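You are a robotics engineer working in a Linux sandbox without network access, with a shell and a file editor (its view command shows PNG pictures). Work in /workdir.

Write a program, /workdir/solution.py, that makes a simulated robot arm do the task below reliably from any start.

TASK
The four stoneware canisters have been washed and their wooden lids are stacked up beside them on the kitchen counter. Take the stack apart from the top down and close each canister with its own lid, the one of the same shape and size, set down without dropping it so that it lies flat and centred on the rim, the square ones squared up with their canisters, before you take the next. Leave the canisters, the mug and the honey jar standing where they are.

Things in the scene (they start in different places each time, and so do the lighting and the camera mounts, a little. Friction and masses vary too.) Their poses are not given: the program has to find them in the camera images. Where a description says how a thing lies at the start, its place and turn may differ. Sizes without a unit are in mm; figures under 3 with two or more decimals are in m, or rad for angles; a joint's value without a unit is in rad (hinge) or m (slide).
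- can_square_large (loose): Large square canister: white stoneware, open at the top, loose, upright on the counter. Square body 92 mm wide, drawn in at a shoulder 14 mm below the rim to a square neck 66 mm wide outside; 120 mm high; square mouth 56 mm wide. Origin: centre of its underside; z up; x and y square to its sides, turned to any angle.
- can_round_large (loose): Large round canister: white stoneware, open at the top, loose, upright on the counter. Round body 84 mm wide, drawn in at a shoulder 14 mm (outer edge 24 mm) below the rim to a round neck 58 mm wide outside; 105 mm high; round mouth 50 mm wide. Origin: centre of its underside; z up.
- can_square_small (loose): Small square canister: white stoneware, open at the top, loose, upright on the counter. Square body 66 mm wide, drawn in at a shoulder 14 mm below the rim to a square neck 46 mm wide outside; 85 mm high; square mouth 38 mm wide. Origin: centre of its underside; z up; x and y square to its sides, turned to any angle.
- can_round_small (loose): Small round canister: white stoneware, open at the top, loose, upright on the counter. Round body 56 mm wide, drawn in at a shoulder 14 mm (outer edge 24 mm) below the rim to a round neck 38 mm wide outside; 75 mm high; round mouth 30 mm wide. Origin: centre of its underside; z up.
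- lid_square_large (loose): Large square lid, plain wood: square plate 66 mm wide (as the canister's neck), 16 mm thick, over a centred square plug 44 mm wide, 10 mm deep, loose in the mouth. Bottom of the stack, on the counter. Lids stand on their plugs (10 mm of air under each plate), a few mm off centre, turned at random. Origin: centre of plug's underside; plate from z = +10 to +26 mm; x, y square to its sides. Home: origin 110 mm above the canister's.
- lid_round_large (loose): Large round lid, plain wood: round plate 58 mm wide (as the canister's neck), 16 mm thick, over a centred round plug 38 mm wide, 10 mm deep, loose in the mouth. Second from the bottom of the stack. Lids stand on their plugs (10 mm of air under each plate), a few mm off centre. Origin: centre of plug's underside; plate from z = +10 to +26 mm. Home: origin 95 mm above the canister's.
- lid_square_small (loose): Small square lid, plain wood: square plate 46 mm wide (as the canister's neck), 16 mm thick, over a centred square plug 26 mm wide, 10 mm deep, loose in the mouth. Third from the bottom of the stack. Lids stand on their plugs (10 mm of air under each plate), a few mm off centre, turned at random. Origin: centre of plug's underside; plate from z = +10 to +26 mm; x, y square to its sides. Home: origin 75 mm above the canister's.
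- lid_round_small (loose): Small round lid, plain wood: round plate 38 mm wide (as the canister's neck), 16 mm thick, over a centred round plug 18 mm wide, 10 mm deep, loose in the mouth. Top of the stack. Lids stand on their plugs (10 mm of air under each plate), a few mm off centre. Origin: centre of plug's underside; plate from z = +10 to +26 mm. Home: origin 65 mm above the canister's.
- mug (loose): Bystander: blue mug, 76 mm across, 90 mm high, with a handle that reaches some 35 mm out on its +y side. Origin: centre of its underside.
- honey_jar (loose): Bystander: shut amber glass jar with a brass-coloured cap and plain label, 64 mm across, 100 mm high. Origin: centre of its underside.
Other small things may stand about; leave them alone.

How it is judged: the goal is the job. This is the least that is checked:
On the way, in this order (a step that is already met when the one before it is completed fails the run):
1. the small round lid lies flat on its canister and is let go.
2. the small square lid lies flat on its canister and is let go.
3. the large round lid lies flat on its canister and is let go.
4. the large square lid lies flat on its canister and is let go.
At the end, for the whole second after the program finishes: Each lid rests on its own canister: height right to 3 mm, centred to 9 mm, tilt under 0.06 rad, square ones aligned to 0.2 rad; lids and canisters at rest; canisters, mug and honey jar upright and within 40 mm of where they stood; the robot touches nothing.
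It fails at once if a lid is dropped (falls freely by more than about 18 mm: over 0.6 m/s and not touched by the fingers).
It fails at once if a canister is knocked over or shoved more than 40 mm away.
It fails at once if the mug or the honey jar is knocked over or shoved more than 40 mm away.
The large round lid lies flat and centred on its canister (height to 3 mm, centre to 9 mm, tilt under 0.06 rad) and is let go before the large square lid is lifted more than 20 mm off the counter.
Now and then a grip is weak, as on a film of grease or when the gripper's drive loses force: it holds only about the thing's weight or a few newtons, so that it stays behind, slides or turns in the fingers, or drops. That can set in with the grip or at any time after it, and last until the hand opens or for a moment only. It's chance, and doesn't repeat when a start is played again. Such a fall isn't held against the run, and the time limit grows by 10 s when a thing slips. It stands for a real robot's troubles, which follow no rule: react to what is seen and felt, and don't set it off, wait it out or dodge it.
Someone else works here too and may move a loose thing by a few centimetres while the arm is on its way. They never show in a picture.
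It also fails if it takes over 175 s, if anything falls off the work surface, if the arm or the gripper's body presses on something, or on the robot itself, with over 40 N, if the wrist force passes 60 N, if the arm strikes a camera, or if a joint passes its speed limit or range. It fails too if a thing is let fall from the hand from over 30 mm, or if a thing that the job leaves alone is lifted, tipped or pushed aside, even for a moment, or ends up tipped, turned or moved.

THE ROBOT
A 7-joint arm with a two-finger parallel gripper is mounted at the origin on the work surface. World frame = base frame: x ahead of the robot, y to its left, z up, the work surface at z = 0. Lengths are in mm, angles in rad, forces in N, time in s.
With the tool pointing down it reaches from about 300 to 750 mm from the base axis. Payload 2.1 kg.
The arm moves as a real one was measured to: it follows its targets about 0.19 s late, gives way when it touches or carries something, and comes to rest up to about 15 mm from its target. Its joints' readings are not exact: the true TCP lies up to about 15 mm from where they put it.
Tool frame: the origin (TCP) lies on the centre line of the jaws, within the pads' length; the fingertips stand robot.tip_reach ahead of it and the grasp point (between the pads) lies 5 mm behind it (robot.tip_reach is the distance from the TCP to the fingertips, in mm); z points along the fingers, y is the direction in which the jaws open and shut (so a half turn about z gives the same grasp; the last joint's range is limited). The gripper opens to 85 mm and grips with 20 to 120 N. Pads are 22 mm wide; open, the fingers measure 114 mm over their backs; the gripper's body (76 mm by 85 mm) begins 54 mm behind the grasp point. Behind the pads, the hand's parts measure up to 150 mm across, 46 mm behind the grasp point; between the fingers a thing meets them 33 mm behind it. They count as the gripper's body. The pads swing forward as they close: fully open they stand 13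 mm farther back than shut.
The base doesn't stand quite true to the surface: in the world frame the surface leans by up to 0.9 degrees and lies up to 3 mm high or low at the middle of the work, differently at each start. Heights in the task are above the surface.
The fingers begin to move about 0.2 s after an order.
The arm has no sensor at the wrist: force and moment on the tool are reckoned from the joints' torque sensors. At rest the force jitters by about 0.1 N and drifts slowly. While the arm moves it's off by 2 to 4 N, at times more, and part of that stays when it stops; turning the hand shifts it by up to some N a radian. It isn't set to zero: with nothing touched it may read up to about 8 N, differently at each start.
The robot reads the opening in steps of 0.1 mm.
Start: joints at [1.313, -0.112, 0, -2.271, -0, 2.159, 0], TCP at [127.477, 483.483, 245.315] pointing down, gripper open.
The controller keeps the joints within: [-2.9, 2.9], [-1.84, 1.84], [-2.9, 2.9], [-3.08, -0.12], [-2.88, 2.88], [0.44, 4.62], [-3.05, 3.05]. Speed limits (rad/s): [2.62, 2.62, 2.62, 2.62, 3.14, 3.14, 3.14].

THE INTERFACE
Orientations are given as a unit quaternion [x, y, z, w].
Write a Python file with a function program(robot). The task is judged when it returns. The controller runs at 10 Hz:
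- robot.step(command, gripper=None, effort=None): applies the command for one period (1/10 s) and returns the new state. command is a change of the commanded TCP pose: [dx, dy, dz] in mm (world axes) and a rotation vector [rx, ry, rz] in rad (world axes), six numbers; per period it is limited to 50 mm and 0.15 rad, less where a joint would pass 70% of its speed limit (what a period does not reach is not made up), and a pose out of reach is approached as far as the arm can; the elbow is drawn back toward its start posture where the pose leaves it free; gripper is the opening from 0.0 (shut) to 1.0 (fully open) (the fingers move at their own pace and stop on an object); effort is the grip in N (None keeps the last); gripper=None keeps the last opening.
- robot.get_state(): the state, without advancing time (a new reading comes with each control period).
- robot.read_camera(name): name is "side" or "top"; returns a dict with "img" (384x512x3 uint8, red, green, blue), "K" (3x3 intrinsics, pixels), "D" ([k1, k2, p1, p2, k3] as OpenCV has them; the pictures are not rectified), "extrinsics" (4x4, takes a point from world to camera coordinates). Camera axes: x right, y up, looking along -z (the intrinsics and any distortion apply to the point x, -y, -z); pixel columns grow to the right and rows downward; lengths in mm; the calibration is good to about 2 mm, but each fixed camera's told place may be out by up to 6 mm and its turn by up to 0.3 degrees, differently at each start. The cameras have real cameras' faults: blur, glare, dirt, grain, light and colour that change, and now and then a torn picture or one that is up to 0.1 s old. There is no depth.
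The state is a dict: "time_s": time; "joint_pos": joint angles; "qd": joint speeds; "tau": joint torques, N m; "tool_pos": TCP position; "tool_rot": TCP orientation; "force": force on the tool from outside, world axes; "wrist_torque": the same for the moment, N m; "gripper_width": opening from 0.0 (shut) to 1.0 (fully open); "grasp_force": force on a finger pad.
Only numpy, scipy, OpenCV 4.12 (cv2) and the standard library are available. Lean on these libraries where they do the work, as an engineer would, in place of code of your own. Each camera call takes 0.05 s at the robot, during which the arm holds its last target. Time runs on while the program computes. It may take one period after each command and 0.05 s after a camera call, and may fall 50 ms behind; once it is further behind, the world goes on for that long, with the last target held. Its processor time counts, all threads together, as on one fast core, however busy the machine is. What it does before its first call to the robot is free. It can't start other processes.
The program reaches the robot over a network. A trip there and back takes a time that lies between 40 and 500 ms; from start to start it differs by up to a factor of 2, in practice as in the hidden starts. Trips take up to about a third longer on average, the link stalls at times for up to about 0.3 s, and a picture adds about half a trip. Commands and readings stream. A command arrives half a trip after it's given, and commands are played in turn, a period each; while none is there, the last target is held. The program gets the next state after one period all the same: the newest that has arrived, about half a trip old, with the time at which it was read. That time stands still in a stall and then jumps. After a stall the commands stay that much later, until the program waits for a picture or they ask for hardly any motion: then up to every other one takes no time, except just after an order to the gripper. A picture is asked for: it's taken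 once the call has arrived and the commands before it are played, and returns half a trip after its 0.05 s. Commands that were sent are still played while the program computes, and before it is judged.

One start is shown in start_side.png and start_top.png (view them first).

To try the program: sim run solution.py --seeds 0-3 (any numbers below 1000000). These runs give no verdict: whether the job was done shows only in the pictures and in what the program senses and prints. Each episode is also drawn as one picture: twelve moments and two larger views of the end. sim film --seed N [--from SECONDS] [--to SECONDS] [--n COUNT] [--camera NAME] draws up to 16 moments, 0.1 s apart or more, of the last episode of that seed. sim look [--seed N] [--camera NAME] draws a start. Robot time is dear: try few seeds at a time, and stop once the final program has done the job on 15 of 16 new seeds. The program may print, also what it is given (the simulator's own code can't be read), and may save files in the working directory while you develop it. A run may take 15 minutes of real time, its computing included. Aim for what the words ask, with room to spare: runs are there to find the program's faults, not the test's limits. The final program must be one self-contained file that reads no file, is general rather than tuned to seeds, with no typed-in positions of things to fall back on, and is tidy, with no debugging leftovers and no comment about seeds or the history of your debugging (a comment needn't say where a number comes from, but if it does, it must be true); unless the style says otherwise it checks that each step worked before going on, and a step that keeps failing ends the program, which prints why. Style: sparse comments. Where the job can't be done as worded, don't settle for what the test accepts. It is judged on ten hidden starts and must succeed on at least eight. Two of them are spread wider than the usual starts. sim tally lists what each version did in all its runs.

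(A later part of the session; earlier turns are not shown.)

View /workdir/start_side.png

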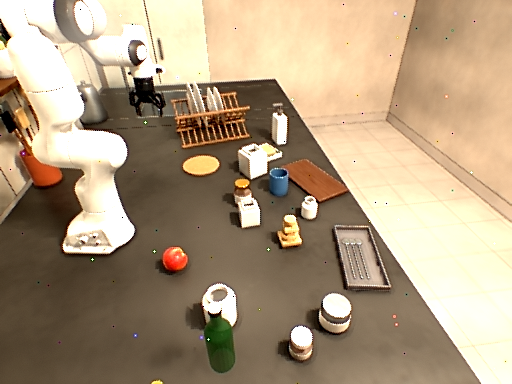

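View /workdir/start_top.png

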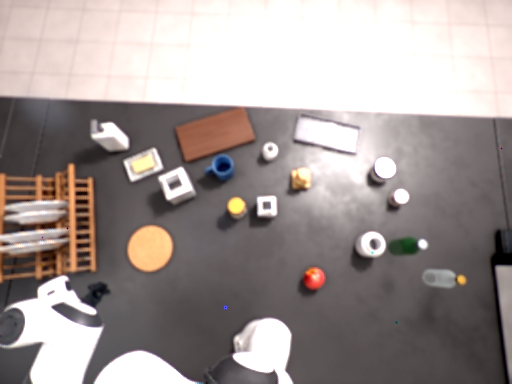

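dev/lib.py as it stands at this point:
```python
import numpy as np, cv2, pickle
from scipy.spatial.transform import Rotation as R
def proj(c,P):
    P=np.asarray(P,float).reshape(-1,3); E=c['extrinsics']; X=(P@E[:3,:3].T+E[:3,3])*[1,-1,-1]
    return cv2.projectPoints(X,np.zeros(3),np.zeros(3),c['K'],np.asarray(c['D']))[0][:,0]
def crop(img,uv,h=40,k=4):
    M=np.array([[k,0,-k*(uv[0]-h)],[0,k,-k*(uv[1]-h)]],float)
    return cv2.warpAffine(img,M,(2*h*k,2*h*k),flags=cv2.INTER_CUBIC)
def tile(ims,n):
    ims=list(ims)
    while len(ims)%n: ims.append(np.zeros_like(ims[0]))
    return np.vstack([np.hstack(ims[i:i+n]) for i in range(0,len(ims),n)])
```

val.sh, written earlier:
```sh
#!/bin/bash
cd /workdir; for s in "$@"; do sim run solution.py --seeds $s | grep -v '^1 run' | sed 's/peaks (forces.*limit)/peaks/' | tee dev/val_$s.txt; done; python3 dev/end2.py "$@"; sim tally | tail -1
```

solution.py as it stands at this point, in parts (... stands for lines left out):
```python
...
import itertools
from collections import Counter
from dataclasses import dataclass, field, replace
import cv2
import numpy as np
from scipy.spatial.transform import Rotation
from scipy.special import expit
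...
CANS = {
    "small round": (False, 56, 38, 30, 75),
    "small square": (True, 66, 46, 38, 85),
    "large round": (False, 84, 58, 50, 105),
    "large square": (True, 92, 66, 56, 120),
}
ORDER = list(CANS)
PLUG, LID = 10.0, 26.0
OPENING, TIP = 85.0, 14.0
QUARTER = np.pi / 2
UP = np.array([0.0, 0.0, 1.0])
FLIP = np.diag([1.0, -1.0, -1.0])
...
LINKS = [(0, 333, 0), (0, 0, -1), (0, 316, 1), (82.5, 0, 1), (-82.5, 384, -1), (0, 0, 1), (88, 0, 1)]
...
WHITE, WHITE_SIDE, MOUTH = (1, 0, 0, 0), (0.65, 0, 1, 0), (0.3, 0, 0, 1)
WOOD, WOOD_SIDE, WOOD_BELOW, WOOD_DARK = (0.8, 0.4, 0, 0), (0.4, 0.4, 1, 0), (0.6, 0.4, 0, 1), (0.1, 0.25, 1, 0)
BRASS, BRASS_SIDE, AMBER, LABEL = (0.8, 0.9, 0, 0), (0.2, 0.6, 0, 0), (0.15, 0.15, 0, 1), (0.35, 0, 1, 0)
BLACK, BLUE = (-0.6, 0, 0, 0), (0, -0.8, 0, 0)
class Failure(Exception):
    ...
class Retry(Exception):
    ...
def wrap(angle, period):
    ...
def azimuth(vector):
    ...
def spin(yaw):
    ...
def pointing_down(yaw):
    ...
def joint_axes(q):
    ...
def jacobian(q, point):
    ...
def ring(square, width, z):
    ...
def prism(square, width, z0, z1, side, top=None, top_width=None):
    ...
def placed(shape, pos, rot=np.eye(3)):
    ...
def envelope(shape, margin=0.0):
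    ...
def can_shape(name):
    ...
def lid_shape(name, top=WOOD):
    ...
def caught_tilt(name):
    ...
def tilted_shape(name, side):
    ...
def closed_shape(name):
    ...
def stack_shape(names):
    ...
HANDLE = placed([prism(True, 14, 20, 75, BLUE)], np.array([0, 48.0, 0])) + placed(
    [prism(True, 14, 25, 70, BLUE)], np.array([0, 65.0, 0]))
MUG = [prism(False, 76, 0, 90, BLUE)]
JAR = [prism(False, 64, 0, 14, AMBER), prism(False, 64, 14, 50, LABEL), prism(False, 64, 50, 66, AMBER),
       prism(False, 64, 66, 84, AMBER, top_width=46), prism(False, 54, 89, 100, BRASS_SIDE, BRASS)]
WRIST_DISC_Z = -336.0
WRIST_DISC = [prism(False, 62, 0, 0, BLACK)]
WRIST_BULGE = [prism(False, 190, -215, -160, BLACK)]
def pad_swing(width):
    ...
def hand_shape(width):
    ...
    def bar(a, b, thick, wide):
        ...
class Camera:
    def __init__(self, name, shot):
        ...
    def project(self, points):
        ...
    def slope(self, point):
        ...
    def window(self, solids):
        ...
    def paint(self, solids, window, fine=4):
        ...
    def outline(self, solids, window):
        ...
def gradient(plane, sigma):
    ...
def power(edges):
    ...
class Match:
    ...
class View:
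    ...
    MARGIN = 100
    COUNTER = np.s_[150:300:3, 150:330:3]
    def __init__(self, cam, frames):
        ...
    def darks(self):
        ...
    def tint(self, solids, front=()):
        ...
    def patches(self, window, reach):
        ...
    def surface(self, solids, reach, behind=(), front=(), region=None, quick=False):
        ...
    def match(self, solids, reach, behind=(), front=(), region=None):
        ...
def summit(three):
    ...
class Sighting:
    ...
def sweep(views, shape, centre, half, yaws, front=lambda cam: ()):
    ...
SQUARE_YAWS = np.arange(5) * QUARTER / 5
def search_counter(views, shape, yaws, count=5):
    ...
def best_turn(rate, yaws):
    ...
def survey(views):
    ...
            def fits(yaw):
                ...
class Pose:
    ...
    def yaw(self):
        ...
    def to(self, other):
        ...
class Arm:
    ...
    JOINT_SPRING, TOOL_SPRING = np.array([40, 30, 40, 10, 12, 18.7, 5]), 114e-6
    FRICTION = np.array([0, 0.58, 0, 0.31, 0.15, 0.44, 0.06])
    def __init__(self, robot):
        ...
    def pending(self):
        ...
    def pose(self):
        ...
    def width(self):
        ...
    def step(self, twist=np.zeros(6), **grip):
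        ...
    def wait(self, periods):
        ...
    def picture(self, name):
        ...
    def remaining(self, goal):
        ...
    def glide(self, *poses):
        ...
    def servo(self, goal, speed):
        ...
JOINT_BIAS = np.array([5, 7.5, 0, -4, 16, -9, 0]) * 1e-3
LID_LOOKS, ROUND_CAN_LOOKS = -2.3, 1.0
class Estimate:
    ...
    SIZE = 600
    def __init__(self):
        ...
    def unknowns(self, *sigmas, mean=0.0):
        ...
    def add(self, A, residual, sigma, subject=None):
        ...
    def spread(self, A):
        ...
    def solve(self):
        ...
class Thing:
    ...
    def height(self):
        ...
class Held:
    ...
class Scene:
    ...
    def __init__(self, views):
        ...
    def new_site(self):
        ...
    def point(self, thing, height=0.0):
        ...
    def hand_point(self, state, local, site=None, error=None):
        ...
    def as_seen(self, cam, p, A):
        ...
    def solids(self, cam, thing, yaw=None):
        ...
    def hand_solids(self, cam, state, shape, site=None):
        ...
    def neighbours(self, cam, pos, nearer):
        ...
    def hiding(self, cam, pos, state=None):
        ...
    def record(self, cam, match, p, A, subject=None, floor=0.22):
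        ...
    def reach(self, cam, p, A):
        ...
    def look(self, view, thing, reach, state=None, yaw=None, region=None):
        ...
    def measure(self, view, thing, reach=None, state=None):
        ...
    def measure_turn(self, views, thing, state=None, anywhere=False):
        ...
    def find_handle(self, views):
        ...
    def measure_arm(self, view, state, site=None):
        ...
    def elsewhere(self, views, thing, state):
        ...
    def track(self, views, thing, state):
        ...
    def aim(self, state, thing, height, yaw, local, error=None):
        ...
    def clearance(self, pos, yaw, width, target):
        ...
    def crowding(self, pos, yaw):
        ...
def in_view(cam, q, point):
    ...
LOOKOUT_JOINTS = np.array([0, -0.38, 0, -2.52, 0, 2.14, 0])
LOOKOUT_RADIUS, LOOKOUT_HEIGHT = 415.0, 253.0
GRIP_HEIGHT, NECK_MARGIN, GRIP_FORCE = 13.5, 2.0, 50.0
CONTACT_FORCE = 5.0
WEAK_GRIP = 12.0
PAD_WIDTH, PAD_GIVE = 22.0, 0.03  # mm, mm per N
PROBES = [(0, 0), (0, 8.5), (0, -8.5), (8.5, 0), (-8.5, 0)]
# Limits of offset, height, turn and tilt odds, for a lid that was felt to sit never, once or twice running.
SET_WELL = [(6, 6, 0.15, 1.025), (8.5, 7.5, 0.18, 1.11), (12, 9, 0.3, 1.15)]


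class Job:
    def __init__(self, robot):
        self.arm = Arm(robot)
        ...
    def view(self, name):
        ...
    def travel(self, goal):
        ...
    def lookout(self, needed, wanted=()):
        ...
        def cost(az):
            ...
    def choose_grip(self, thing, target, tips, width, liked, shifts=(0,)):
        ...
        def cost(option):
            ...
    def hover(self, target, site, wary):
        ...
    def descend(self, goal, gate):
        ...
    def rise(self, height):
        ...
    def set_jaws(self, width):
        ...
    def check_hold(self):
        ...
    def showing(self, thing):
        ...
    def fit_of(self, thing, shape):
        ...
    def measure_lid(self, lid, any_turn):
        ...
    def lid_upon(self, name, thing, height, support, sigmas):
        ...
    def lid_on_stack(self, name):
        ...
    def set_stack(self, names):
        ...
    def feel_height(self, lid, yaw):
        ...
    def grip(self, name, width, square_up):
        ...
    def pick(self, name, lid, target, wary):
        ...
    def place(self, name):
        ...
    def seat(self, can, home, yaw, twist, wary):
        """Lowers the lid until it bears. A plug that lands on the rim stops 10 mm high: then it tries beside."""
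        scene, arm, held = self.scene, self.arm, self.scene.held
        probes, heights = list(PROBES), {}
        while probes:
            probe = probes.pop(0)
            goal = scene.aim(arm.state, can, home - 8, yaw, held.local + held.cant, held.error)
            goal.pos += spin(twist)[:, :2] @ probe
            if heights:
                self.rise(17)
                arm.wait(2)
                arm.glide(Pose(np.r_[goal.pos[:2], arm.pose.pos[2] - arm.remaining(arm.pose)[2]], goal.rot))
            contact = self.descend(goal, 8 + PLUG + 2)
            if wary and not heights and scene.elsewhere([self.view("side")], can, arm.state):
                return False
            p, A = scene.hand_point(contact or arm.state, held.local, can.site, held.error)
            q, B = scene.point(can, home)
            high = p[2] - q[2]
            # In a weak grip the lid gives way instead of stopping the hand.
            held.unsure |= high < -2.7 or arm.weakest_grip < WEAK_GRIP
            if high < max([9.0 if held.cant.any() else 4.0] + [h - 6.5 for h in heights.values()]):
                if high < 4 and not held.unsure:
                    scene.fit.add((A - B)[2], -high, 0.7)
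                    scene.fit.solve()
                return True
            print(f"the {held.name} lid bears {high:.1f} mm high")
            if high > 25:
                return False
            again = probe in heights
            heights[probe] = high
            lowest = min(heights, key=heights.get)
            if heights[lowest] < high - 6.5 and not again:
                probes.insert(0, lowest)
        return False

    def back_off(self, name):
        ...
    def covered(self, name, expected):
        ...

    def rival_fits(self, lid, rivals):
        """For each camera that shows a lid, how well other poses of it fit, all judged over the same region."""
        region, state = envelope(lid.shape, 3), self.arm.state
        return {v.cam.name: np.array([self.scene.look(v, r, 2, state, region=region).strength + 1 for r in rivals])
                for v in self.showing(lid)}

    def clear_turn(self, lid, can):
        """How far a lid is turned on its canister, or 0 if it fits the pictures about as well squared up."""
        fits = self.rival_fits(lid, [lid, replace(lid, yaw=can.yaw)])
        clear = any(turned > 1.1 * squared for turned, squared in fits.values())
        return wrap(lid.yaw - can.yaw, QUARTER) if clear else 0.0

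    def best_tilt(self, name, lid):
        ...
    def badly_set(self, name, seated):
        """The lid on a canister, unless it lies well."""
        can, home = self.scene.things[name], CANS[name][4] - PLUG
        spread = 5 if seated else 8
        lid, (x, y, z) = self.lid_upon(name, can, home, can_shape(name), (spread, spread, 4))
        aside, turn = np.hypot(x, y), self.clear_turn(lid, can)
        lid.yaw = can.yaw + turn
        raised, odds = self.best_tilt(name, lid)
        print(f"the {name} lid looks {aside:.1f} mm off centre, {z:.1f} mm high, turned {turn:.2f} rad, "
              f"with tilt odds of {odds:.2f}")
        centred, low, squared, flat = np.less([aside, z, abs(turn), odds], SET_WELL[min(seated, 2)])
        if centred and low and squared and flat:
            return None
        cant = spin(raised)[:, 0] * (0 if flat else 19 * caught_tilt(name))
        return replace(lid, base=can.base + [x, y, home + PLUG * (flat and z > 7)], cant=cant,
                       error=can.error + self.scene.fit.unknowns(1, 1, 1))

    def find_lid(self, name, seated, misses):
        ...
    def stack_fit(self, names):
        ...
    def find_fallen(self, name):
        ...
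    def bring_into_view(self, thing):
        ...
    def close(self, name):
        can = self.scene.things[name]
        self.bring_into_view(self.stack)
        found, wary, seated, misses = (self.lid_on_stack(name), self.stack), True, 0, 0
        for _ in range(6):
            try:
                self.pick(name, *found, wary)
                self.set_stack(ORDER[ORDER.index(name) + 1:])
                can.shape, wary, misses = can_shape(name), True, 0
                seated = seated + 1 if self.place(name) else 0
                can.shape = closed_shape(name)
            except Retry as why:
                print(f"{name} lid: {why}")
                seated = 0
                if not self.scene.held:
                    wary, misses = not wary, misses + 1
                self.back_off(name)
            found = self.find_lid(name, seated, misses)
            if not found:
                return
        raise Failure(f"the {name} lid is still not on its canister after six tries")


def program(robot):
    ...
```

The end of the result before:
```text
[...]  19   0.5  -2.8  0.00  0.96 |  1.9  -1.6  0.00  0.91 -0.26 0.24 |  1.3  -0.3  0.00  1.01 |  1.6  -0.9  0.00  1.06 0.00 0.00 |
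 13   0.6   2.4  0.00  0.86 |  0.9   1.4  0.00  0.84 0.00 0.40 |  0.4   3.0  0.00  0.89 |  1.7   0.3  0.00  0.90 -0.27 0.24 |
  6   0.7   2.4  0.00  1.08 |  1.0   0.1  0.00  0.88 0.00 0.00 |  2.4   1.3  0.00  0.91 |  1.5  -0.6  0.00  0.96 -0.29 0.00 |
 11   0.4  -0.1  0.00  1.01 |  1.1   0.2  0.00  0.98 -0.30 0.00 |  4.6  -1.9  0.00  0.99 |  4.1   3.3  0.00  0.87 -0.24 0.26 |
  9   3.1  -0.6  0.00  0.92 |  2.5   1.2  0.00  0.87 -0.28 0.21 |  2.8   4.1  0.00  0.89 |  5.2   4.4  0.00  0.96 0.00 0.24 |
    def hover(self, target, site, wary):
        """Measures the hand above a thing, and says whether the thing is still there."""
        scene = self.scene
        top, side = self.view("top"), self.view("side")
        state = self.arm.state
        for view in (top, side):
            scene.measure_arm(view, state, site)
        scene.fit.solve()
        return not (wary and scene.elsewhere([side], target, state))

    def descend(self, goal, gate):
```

```bash
cd /workdir && cat > dev/p26.py <<'E'
import re
s=open('solution.py').read()
def rep(a,b):
    global s
    assert s.count(a)==1,(s.count(a),a); s=s.replace(a,b)
rep("found, wary, seated, misses = (self.lid_on_stack(name), self.stack), True, 0, 0","found, wary, placings, misses = (self.lid_on_stack(name), self.stack), True, 0, 0")
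rep('''                seated = seated + 1 if self.place(name) else 0
                can.shape = closed_shape(name)
''','''                trust = min(placings + self.place(name), 2)
                can.shape, placings = closed_shape(name), placings + 1
''')
s=re.sub(r'\bseated\b','trust',s)
rep("SET_WELL[min(trust, 2)]","SET_WELL[trust]")
rep("# Limits of offset, height, turn and tilt odds, for a lid that was felt to sit never, once or twice running.",
"# Limits of a lid's seen offset, height, turn and tilt odds. The pictures are noisy, so the limits widen\n# with trust, which a lid earns by being felt to sit and by being set again.")
rep("def clear_turn(self, lid, can):","def clear_turn(self, lid, can, odds):")
rep("turned > 1.1 * squared","turned > odds * squared")
rep("self.clear_turn(lid, can)","self.clear_turn(lid, can, 1.1 if trust else 1.05)")
rep("9.0 if held.cant.any()","7.0 if held.cant.any()")
rep("19 * caught_tilt","18 * caught_tilt")
open('solution.py','w').write(s)
E
python3 dev/p26.py; grep -n "trust" solution.py; dev/val.sh 103 104 105 106
```

View /workdir/dev/a.png

```text
811:# with trust, which a lid earns by being felt to sit and by being set again.
1134:    def badly_set(self, name, trust):
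1137:        spread = 5 if trust else 8
1139:        aside, turn = np.hypot(x, y), self.clear_turn(lid, can, 1.1 if trust else 1.05)
1144:        centred, low, squared, flat = np.less([aside, z, abs(turn), odds], SET_WELL[trust])
1151:    def find_lid(self, name, trust, misses):
1155:        self.lookout([can] + [self.stack] * (len(rest) > 1 or not trust), [scene.things[n] for n in rest[1:2]])
1157:        if self.covered(name, trust):
1158:            lid = self.badly_set(name, trust)
1217:                trust = min(placings + self.place(name), 2)
1221:                trust = 0
1225:            found = self.find_lid(name, trust, misses)
seed 103: ran (102.09 s, 4.09 s of it while the program computed)
  peaks: {'wrist_N': 11.74, 'joint_speed': 0.61}
  printed:
    found small round at (479, 122), small square at (503, 322), large round at (569, 71), large square at (676, -236), stack at (458, -319), mug at (646, 226), jar at (444, -101)
    the small round lid looks 1.6 mm off centre, -0.8 mm high, turned 0.00 rad, with tilt odds of 0.97
    the small square lid looks 1.1 mm off centre, -0.4 mm high, turned 0.00 rad, with tilt odds of 1.09
    the large round lid looks 2.8 mm off centre, -1.1 mm high, turned 0.00 rad, with tilt odds of 1.04
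    the large square lid looks 2.7 mm off centre, -0.1 mm high, turned 0.00 rad, with tilt odds of 0.87
    all four canisters are closed
seed 103 drawn, picture: /workdir/pics/film_61_103.png
seed 104: ran (79.32 s, 4.97 s of it while the program computed)
  peaks: {'wrist_N': 6.59, 'joint_speed': 0.39}
  printed:
    found small round at (515, -370), small square at (587, -84), large round at (551, 18), large square at (464, 182), stack at (569, 295), mug at (423, -134), jar at (441, 54)
    the small round lid may have shifted in the fingers
    small round lid: the fingers closed to 0.0 mm on a 38 mm lid
    small round lid: the fingers closed to 0.0 mm on a 38 mm lid
    stopped: the small round lid is lost
seed 104 drawn, picture: /workdir/pics/film_62_104.png
seed 105: ran (141.38 s, 5.96 s of it while the program computed)
  peaks: {'wrist_N': 9.65, 'joint_speed': 0.47}
  printed:
    found small round at (438, -259), small square at (590, 54), large round at (408, 435), large square at (581, 209), stack at (608, -316), mug at (479, -51), jar at (497, 92)
    small round lid: the lid is no longer where it was
    the small round lid looks 1.2 mm off centre, 0.0 mm high, turned 0.00 rad, with tilt odds of 0.90
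    small square lid: the lid is no longer where it was
    the small square lid looks 3.1 mm off centre, -4.2 mm high, turned 0.00 rad, with tilt odds of 0.99
    large round lid: the lid is no longer where it was
    the large round lid looks 3.1 mm off centre, 2.7 mm high, turned 0.00 rad, with tilt odds of 1.04
    the large square lid may have shifted in the fingers
    the large square lid looks 4.2 mm off centre, 5.2 mm high, turned -0.11 rad, with tilt odds of 1.03
    the large square lid bears 7.1 mm high
    the large square lid may have shifted in the fingers
    the large square lid looks 1.6 mm off centre, 0.4 mm high, turned 0.00 rad, with tilt odds of 0.98
    all four canisters are closed
seed 105 drawn, picture: /workdir/pics/film_63_105.png
seed 106: ran (55.42 s, 2.92 s of it while the program computed)
  peaks: {'wrist_N': 23.2, 'joint_speed': 0.41}
  printed:
    found small round at (643, -24), small square at (417, -256), large round at (611, 134), large square at (420, 295), stack at (640, -259), mug at (459, -110), jar at (456, 89)
    the small round lid looks 0.4 mm off centre, 2.6 mm high, turned 0.00 rad, with tilt odds of 0.87
    stopped: the arm does not settle
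seed 106 drawn, picture: /workdir/pics/film_64_106.png
version 20, solution.py as it stands: 4 runs, on seeds 103-106; peak wrist force 23 N, highest fall 1 mm, largest shift of a thing to be left alone 1 mm
```

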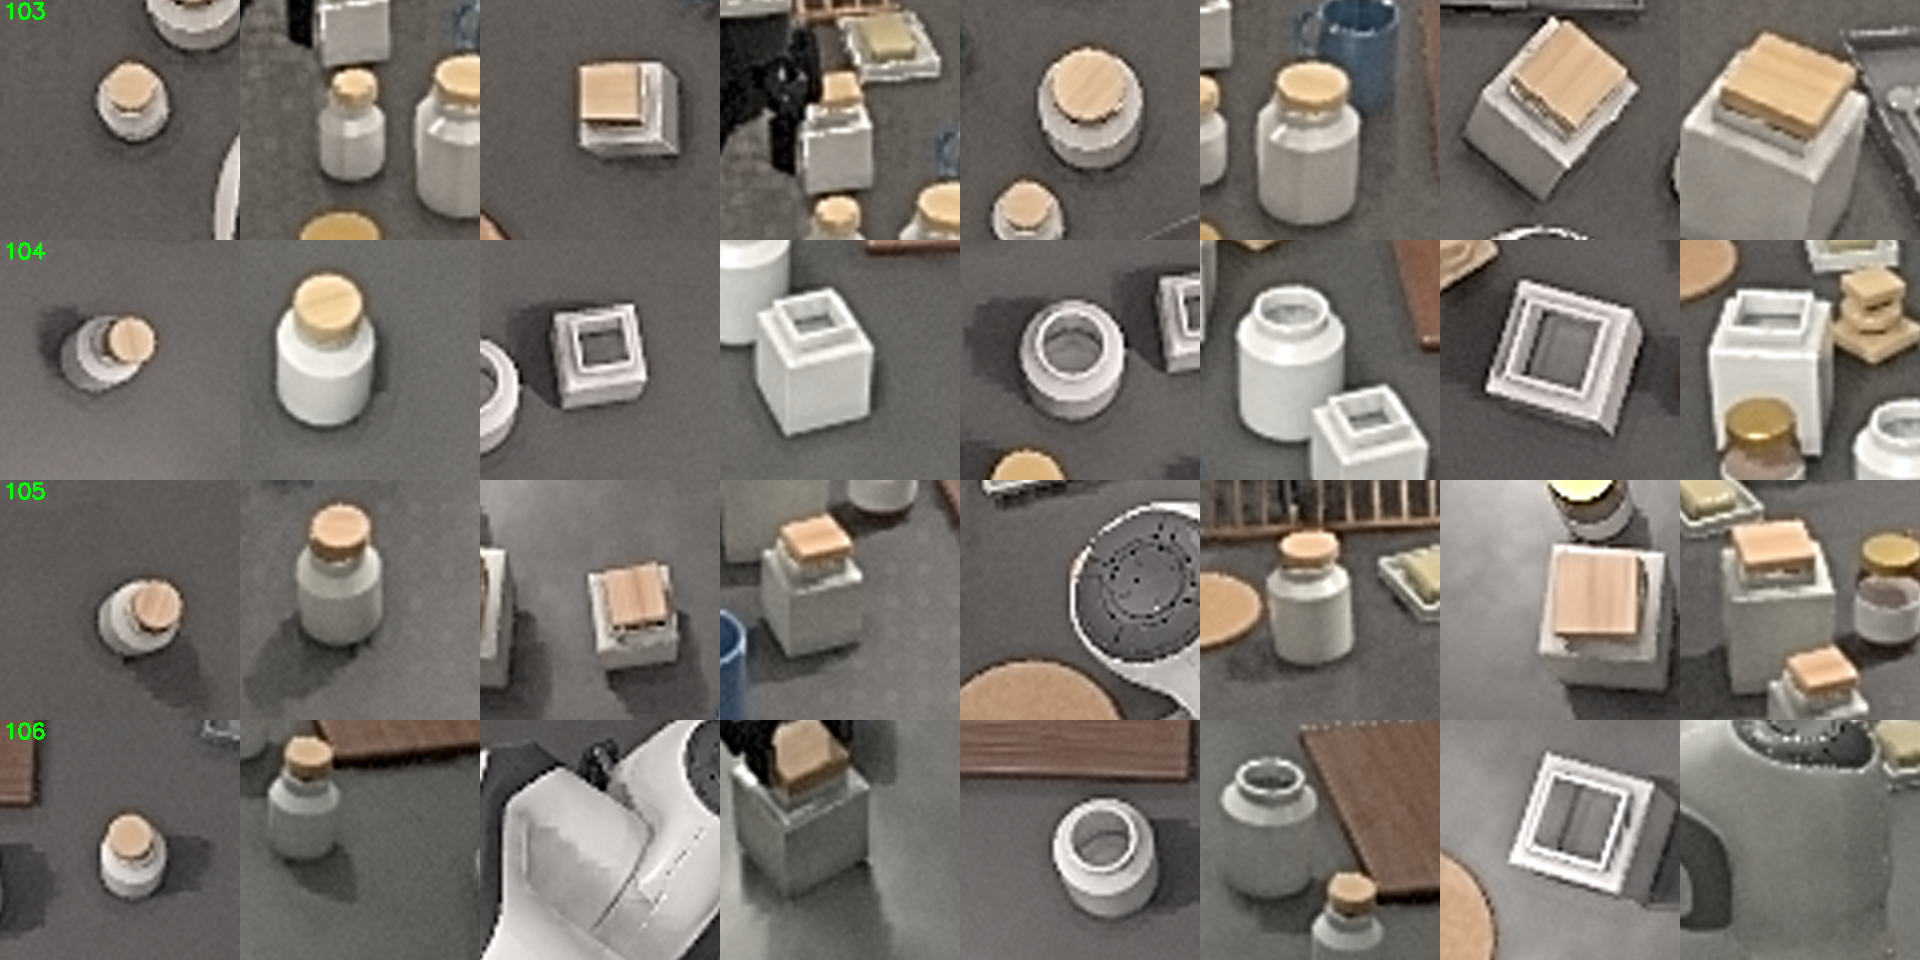

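```bash
cd /workdir && stopat(){ (cat solution.py dev/tail.py; cat <<E
def _h(patch):
    def stop(s,r,*a):
        if $3: raise Failure('enough')
    patch(Job,'$2',stop)
HOOK=_h
E
) > dev/injected.py; sim run dev/injected.py --seeds $1 | tee dev/log_$1.txt; mv data/last_* data/run$1.pkl; }; stopat 104 find_lid True; stopat 105 find_lid True; stopat 106 find_lid "a[0]=='small square'"
```

```text
seed 104: ran (40.48 s, 3.3 s of it while the program computed)
  peaks (forces smoothed over 0.04 s; joint_speed as a share of its limit): {'wrist_N': 6.74, 'joint_speed': 0.39}
  printed:
    found small round at (515, -370), small square at (587, -84), large round at (551, 18), large square at (464, 182), stack at (569, 295), mug at (423, -134), jar at (441, 54)
       5.9 frames {'side': 2, 'top': 1} {'small round': [515, -372], 'small square': [589, -92], 'large round': [551, 18], 'large square': [462, 180], 'stack': [569, 295], 'mug': [420, -133], 'jar': [439, 56]}
           side-lid(0.5,-4.6)q0.00 top-lid(-0.4,-0.3)q0.84
           grip(0.00,0) gap 47 disc(0.6,1.9)q0.40 hand(-0.9,0.5)q0.50 | hover@   9.7 True w63.9 f0
      13.0 descend contact True off [-0.9 -0.2 -9.4] yaw 0.00
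           touch residual 0.7 +- 2.1
      17.4 descend contact False off [ 0.7 -0.1 -1.2] yaw 0.00
      18.5 gripped 35.6 force 49.9
           grip(-1.57,0) gap 100 disc(-1.3,-0.1)q0.42 hand(-1.2,-0.1)q0.58 | hover@  23.7 True w35.6 f50
      27.3 descend contact True off [-0.5  0.5 -3.3] yaw -1.57
    the small round lid may have shifted in the fingers
           hand(0.0,-0.1)q0.50 disc(0.1,0.6)q0.33 | lookout@  32.9 fit[small round,4]=0.60 fit[small round,4]=0.61 fit[stack,6]=0.59 fit[stack,1]=0.35 fit[stack,8]=0.55 fit[stack,1]=0.35 hand(-0.2,0.6)q0.43 disc(-0.9,-0.1)q0.61 | lookout@  36.0 hand(-0.2,0.2)q0.44 disc(0.1,0.0)q0.53 | lookout@  39.0 side-lid(0.7,1.2)q0.24 top-lid(0.7,0.9)q0.70
    stopped: enough
      39.0 joints [  4.7   7.1   0.7  -8.4  15.2 -11.   -0. ] disc [-1.6 -0.1 -0.2] hand [ 0.   0.  -3.7] lean [-7.3 -1.6] n 79
seed 104 drawn, picture: /workdir/pics/film_65_104.png
1 run
seed 105: ran (15.12 s, 2.8 s of it while the program computed)
  peaks (forces smoothed over 0.04 s; joint_speed as a share of its limit): {'wrist_N': 1.5, 'joint_speed': 0.38}
  printed:
    found small round at (438, -259), small square at (590, 54), large round at (408, 435), large square at (581, 209), stack at (608, -316), mug at (479, -51), jar at (497, 92)
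       5.1 frames {'side': 1, 'top': 1} {'small round': [434, -262], 'small square': [586, 54], 'large round': [404, 432], 'large square': [576, 203], 'stack': [606, -319], 'mug': [472, -54], 'jar': [491, 92]}
           side-lid(-1.0,1.5)q0.20 top-lid(0.2,-0.2)q0.52
    small round lid: the lid is no longer where it was
           grip(0.00,0) gap 100 disc(-0.8,-0.2)q0.44 hand(1.2,0.1)q0.60 | hover@   9.9 False w63.9 f0 hand(-0.9,-0.2)q0.58 disc(-2.5,0.4)q0.42 | lookout@  13.6 fit[small round,4]=0.51 fit[small round,4]=0.66 fit[stack,6]=0.29 fit[stack,1]=0.16 fit[stack,8]=0.34 fit[stack,1]=0.24 side-lid(-0.8,0.8)q0.20 top-lid(0.1,-0.2)q0.52
    stopped: enough
      13.7 joints [ 3.1  5.6 -0.5 -5.6 14.9 -7.4 -0. ] disc [-1.8 -0.2  0.4] hand [ 0.   0.  -3.7] lean [-9.2  3.8] n 76
seed 105 drawn, picture: /workdir/pics/film_66_105.png
1 run
seed 106: ran (50.72 s, 3.32 s of it while the program computed)
  peaks (forces smoothed over 0.04 s; joint_speed as a share of its limit): {'wrist_N': 8.78, 'joint_speed': 0.57}
  printed:
    found small round at (643, -24), small square at (417, -256), large round at (611, 134), large square at (420, 295), stack at (640, -259), mug at (459, -110), jar at (456, 89)
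       5.3 frames {'side': 1, 'top': 1} {'small round': [643, -24], 'small square': [418, -259], 'large round': [609, 131], 'large square': [420, 292], 'stack': [639, -259], 'mug': [460, -111], 'jar': [457, 91]}
           side-lid(-0.1,-0.7)q0.70 top-lid(0.4,-0.6)q0.81
           grip(0.00,0) gap 100 disc(2.3,0.8)q0.71 hand(-0.3,0.9)q0.57 | hover@  10.1 True w63.9 f0
      13.2 descend contact True off [-0.7  0.2 -9. ] yaw 0.01
           touch residual 1.4 +- 2.0
      17.2 descend contact False off [ 0.1 -1.  -0.8] yaw 0.01
      18.2 gripped 35.6 force 49.9
           grip(-1.57,0) gap 94 disc(0.5,-0.7)q0.73 hand(-0.0,-0.2)q0.70 | hover@  22.1 True w35.6 f50
      25.8 descend contact True off [-0.7  0.3 -9.5] yaw -1.56
           touch residual -1.4 +- 1.3
           hand(0.5,0.3)q0.57 disc(0.3,0.2)q0.55 | lookout@  30.0 side-lid(0.1,-0.4)q0.67 top-lid(0.1,0.0)q0.90
           raised 0.00
    the small round lid looks 0.3 mm off centre, 1.6 mm high, turned 0.00 rad, with tilt odds of 0.91
           side-lid(0.2,-0.2)q0.67 top-lid(-0.2,-0.2)q0.91
           grip(-0.37,0) gap 100 disc(-0.5,-0.7)q0.64 hand(-0.1,-1.0)q0.70 | hover@  33.5 True w72.0 f0
      37.1 descend contact False off [-1.   0.7 -1. ] yaw -0.36
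      38.1 gripped 44.5 force 51.5
           grip(-1.13,0) gap 76 disc(0.1,-0.1)q0.59 hand(0.3,-0.9)q0.62 | hover@  41.3 True w44.5 f52
      44.8 descend contact True off [-1.4  1.3 -7.4] yaw -1.12
           touch residual 0.6 +- 1.5
           hand(-0.1,0.3)q0.67 disc(-0.4,-0.0)q0.39 | lookout@  49.1 side-lid(0.5,0.1)q0.63 top-lid(0.2,-0.3)q0.93
           raised 3.93
    the small square lid looks 1.4 mm off centre, -0.0 mm high, turned 0.00 rad, with tilt odds of 0.83
    stopped: enough
      49.3 joints [ 2.8  5.6 -0.1 -6.5 16.9 -9.8  0. ] disc [-1.5  0.3 -0.6] hand [-0.1 -0.  -3.7] lean [11.3  5. ] n 88
seed 106 drawn, picture: /workdir/pics/film_67_106.png
1 run
```

View /workdir/pics/film_64_106.png

```bash
cd /workdir && python3 - <<'E'
import pickle,numpy as np,sys;sys.path.insert(0,'dev');sys.path.insert(0,'.')
from lib import *;from solution import *
np.set_printoptions(precision=1,suppress=True,linewidth=200)
L=pickle.load(open('data/run106.pkl','rb'))
for s,k in L['steps']:
    if 41.3<s['time_s']<45.6: print('%.1f'%s['time_s'],np.array(s['tool_pos']),np.array(s['force']))
rows=[]
for seed,n,h in(('104','small round',70),('104','stack',50),('105','stack',50)):
    L=pickle.load(open(f'data/run{seed}.pkl','rb'))
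    cams={c:Camera(c,d) for c,d,s in L['pics']};p=L['end'][n]+[0,0,h];r=[]
    for c in('side','top'):
        P=[d['img'] for cc,d,s in L['pics'] if cc==c]
        k=[0,len(P)-(5 if c=='side' else 3),-1] if seed=='104' else [0,-2,-1]
        r+=[crop(P[i][...,::-1],cams[c].project(p)[0],32,5) for i in k]
    rows.append(np.hstack(r))
cv2.imwrite('dev/a.png',np.vstack(rows))
E
```

View /workdir/dev/a.png

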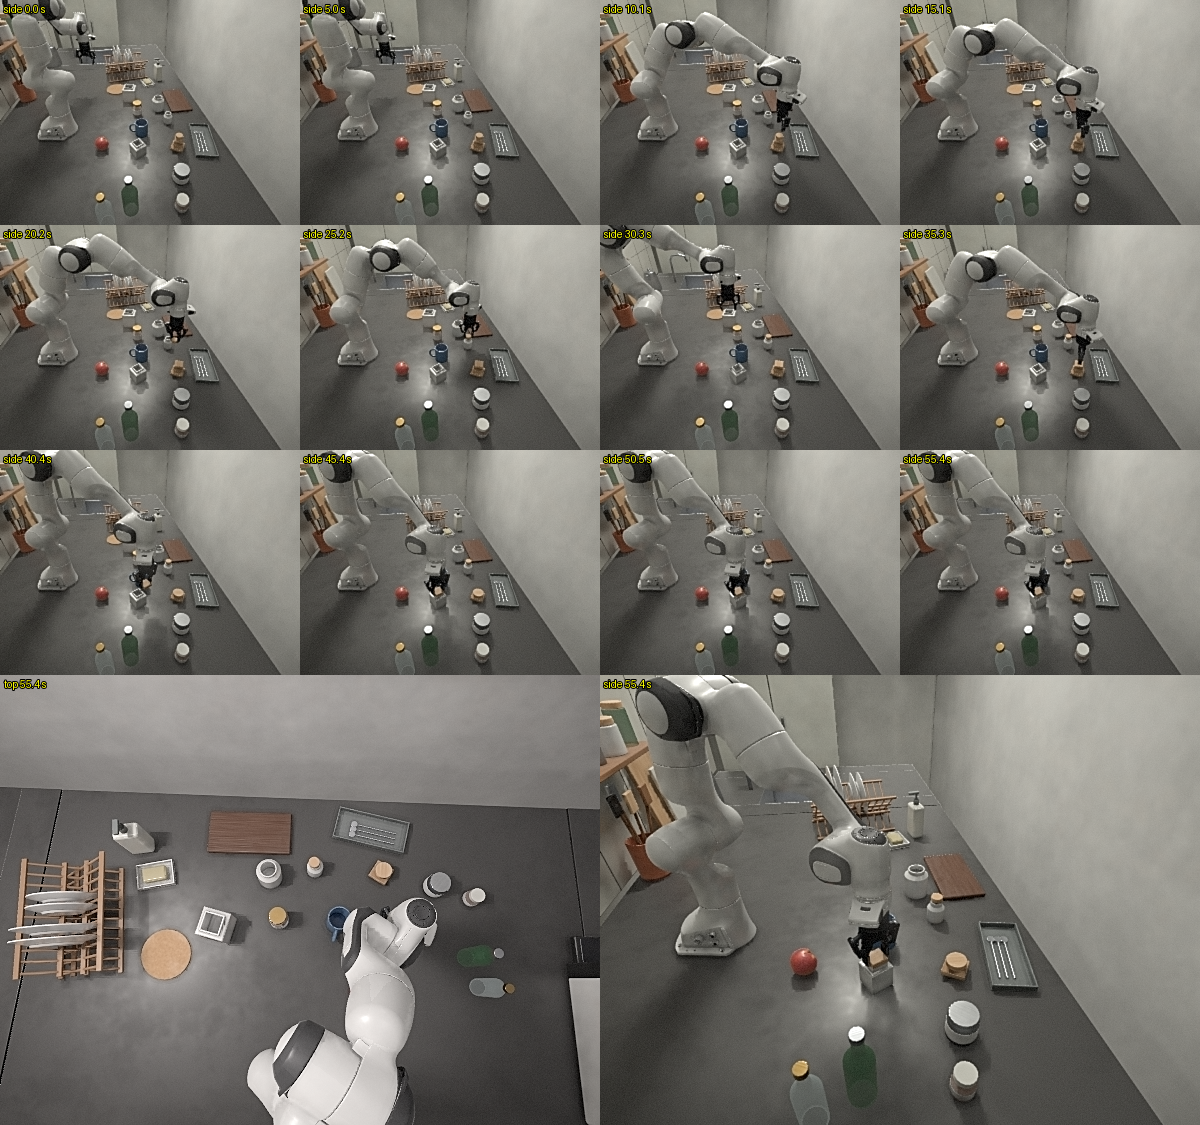

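```text
41.4 [ 418.3 -263.   149.6] [ 3.7 -8.5  1.9]
41.5 [ 418.3 -263.   149.6] [ 3.6 -8.5  1.9]
41.6 [ 418.3 -263.   149.6] [ 3.6 -8.6  1.9]
41.7 [ 418.3 -262.9  149.6] [ 3.6 -8.8  2.2]
41.8 [ 418.6 -262.8  148.8] [ 4.4 -7.5  1.9]
41.9 [ 419.5 -262.7  146.6] [ 2.5 -5.8  2.3]
42.0 [ 420.6 -263.   142.2] [ 4.4 -6.5  0.7]
42.1 [ 420.9 -263.3  138.4] [ 3.1 -7.8  1.4]
42.2 [ 421.  -263.7  134.3] [ 3.2 -8.2 -0.1]
42.3 [ 421.2 -264.3  129.6] [ 2.3 -7.8  1. ]
42.4 [ 421.3 -264.7  126.5] [ 3.4 -8.3  1.3]
42.4 [ 421.4 -264.9  125.6] [ 3.  -8.2  1. ]
42.4 [ 421.4 -264.9  125.6] [ 3.  -8.2  1. ]
42.7 [ 421.5 -265.8  118. ] [ 3.5 -7.3  0. ]
42.8 [ 421.5 -266.1  116.7] [ 3.9 -7.4  0.3]
42.9 [ 421.5 -266.1  116.6] [ 3.7 -7.   0.2]
43.0 [ 421.8 -266.2  116.6] [ 3.  -7.3  0.2]
43.1 [ 422.  -266.3  116.4] [ 2.8 -7.   1. ]
43.2 [ 422.1 -266.3  115.7] [ 2.6 -6.8  1.5]
43.3 [ 422.1 -266.3  114.3] [ 3.4 -5.9  0.1]
43.4 [ 422.1 -266.3  113.5] [ 3.1 -6.8 -0.3]
43.5 [ 422.1 -266.3  111.4] [ 3.  -6.9  0.9]
43.6 [ 422.1 -266.2  109.9] [ 2.4 -8.6  0.9]
43.7 [ 422.1 -266.2  109. ] [ 2.9 -8.5  1.8]
43.8 [ 422.1 -266.1  107.7] [ 3.8 -6.9  1.7]
43.9 [ 422.  -266.1  106.6] [ 4.  -8.4  1.7]
44.0 [ 422.  -266.1  105.2] [ 4.9 -7.6  1.8]
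44.1 [ 422.  -266.1  104. ] [ 4.3 -7.   0.7]
44.2 [ 422.  -266.1  103.1] [ 2.8 -6.7  4.2]
44.3 [ 422.4 -266.4  103.2] [ 3.9 -7.7  2.2]
44.4 [ 422.5 -266.4  103.1] [ 3.7 -7.9  2.3]
44.5 [ 422.6 -266.5  103.1] [ 3.4 -8.1  3. ]
44.6 [ 422.9 -266.6  103.1] [ 3.1 -7.5  3.9]
44.7 [ 423.1 -266.7  103.1] [ 3.3 -6.8  4.2]
44.8 [ 423.5 -266.9  103. ] [ 3.2 -7.2  5.3]
45.6 [ 423.7 -266.9  103.2] [ 2.7 -6.4  2.8]
```

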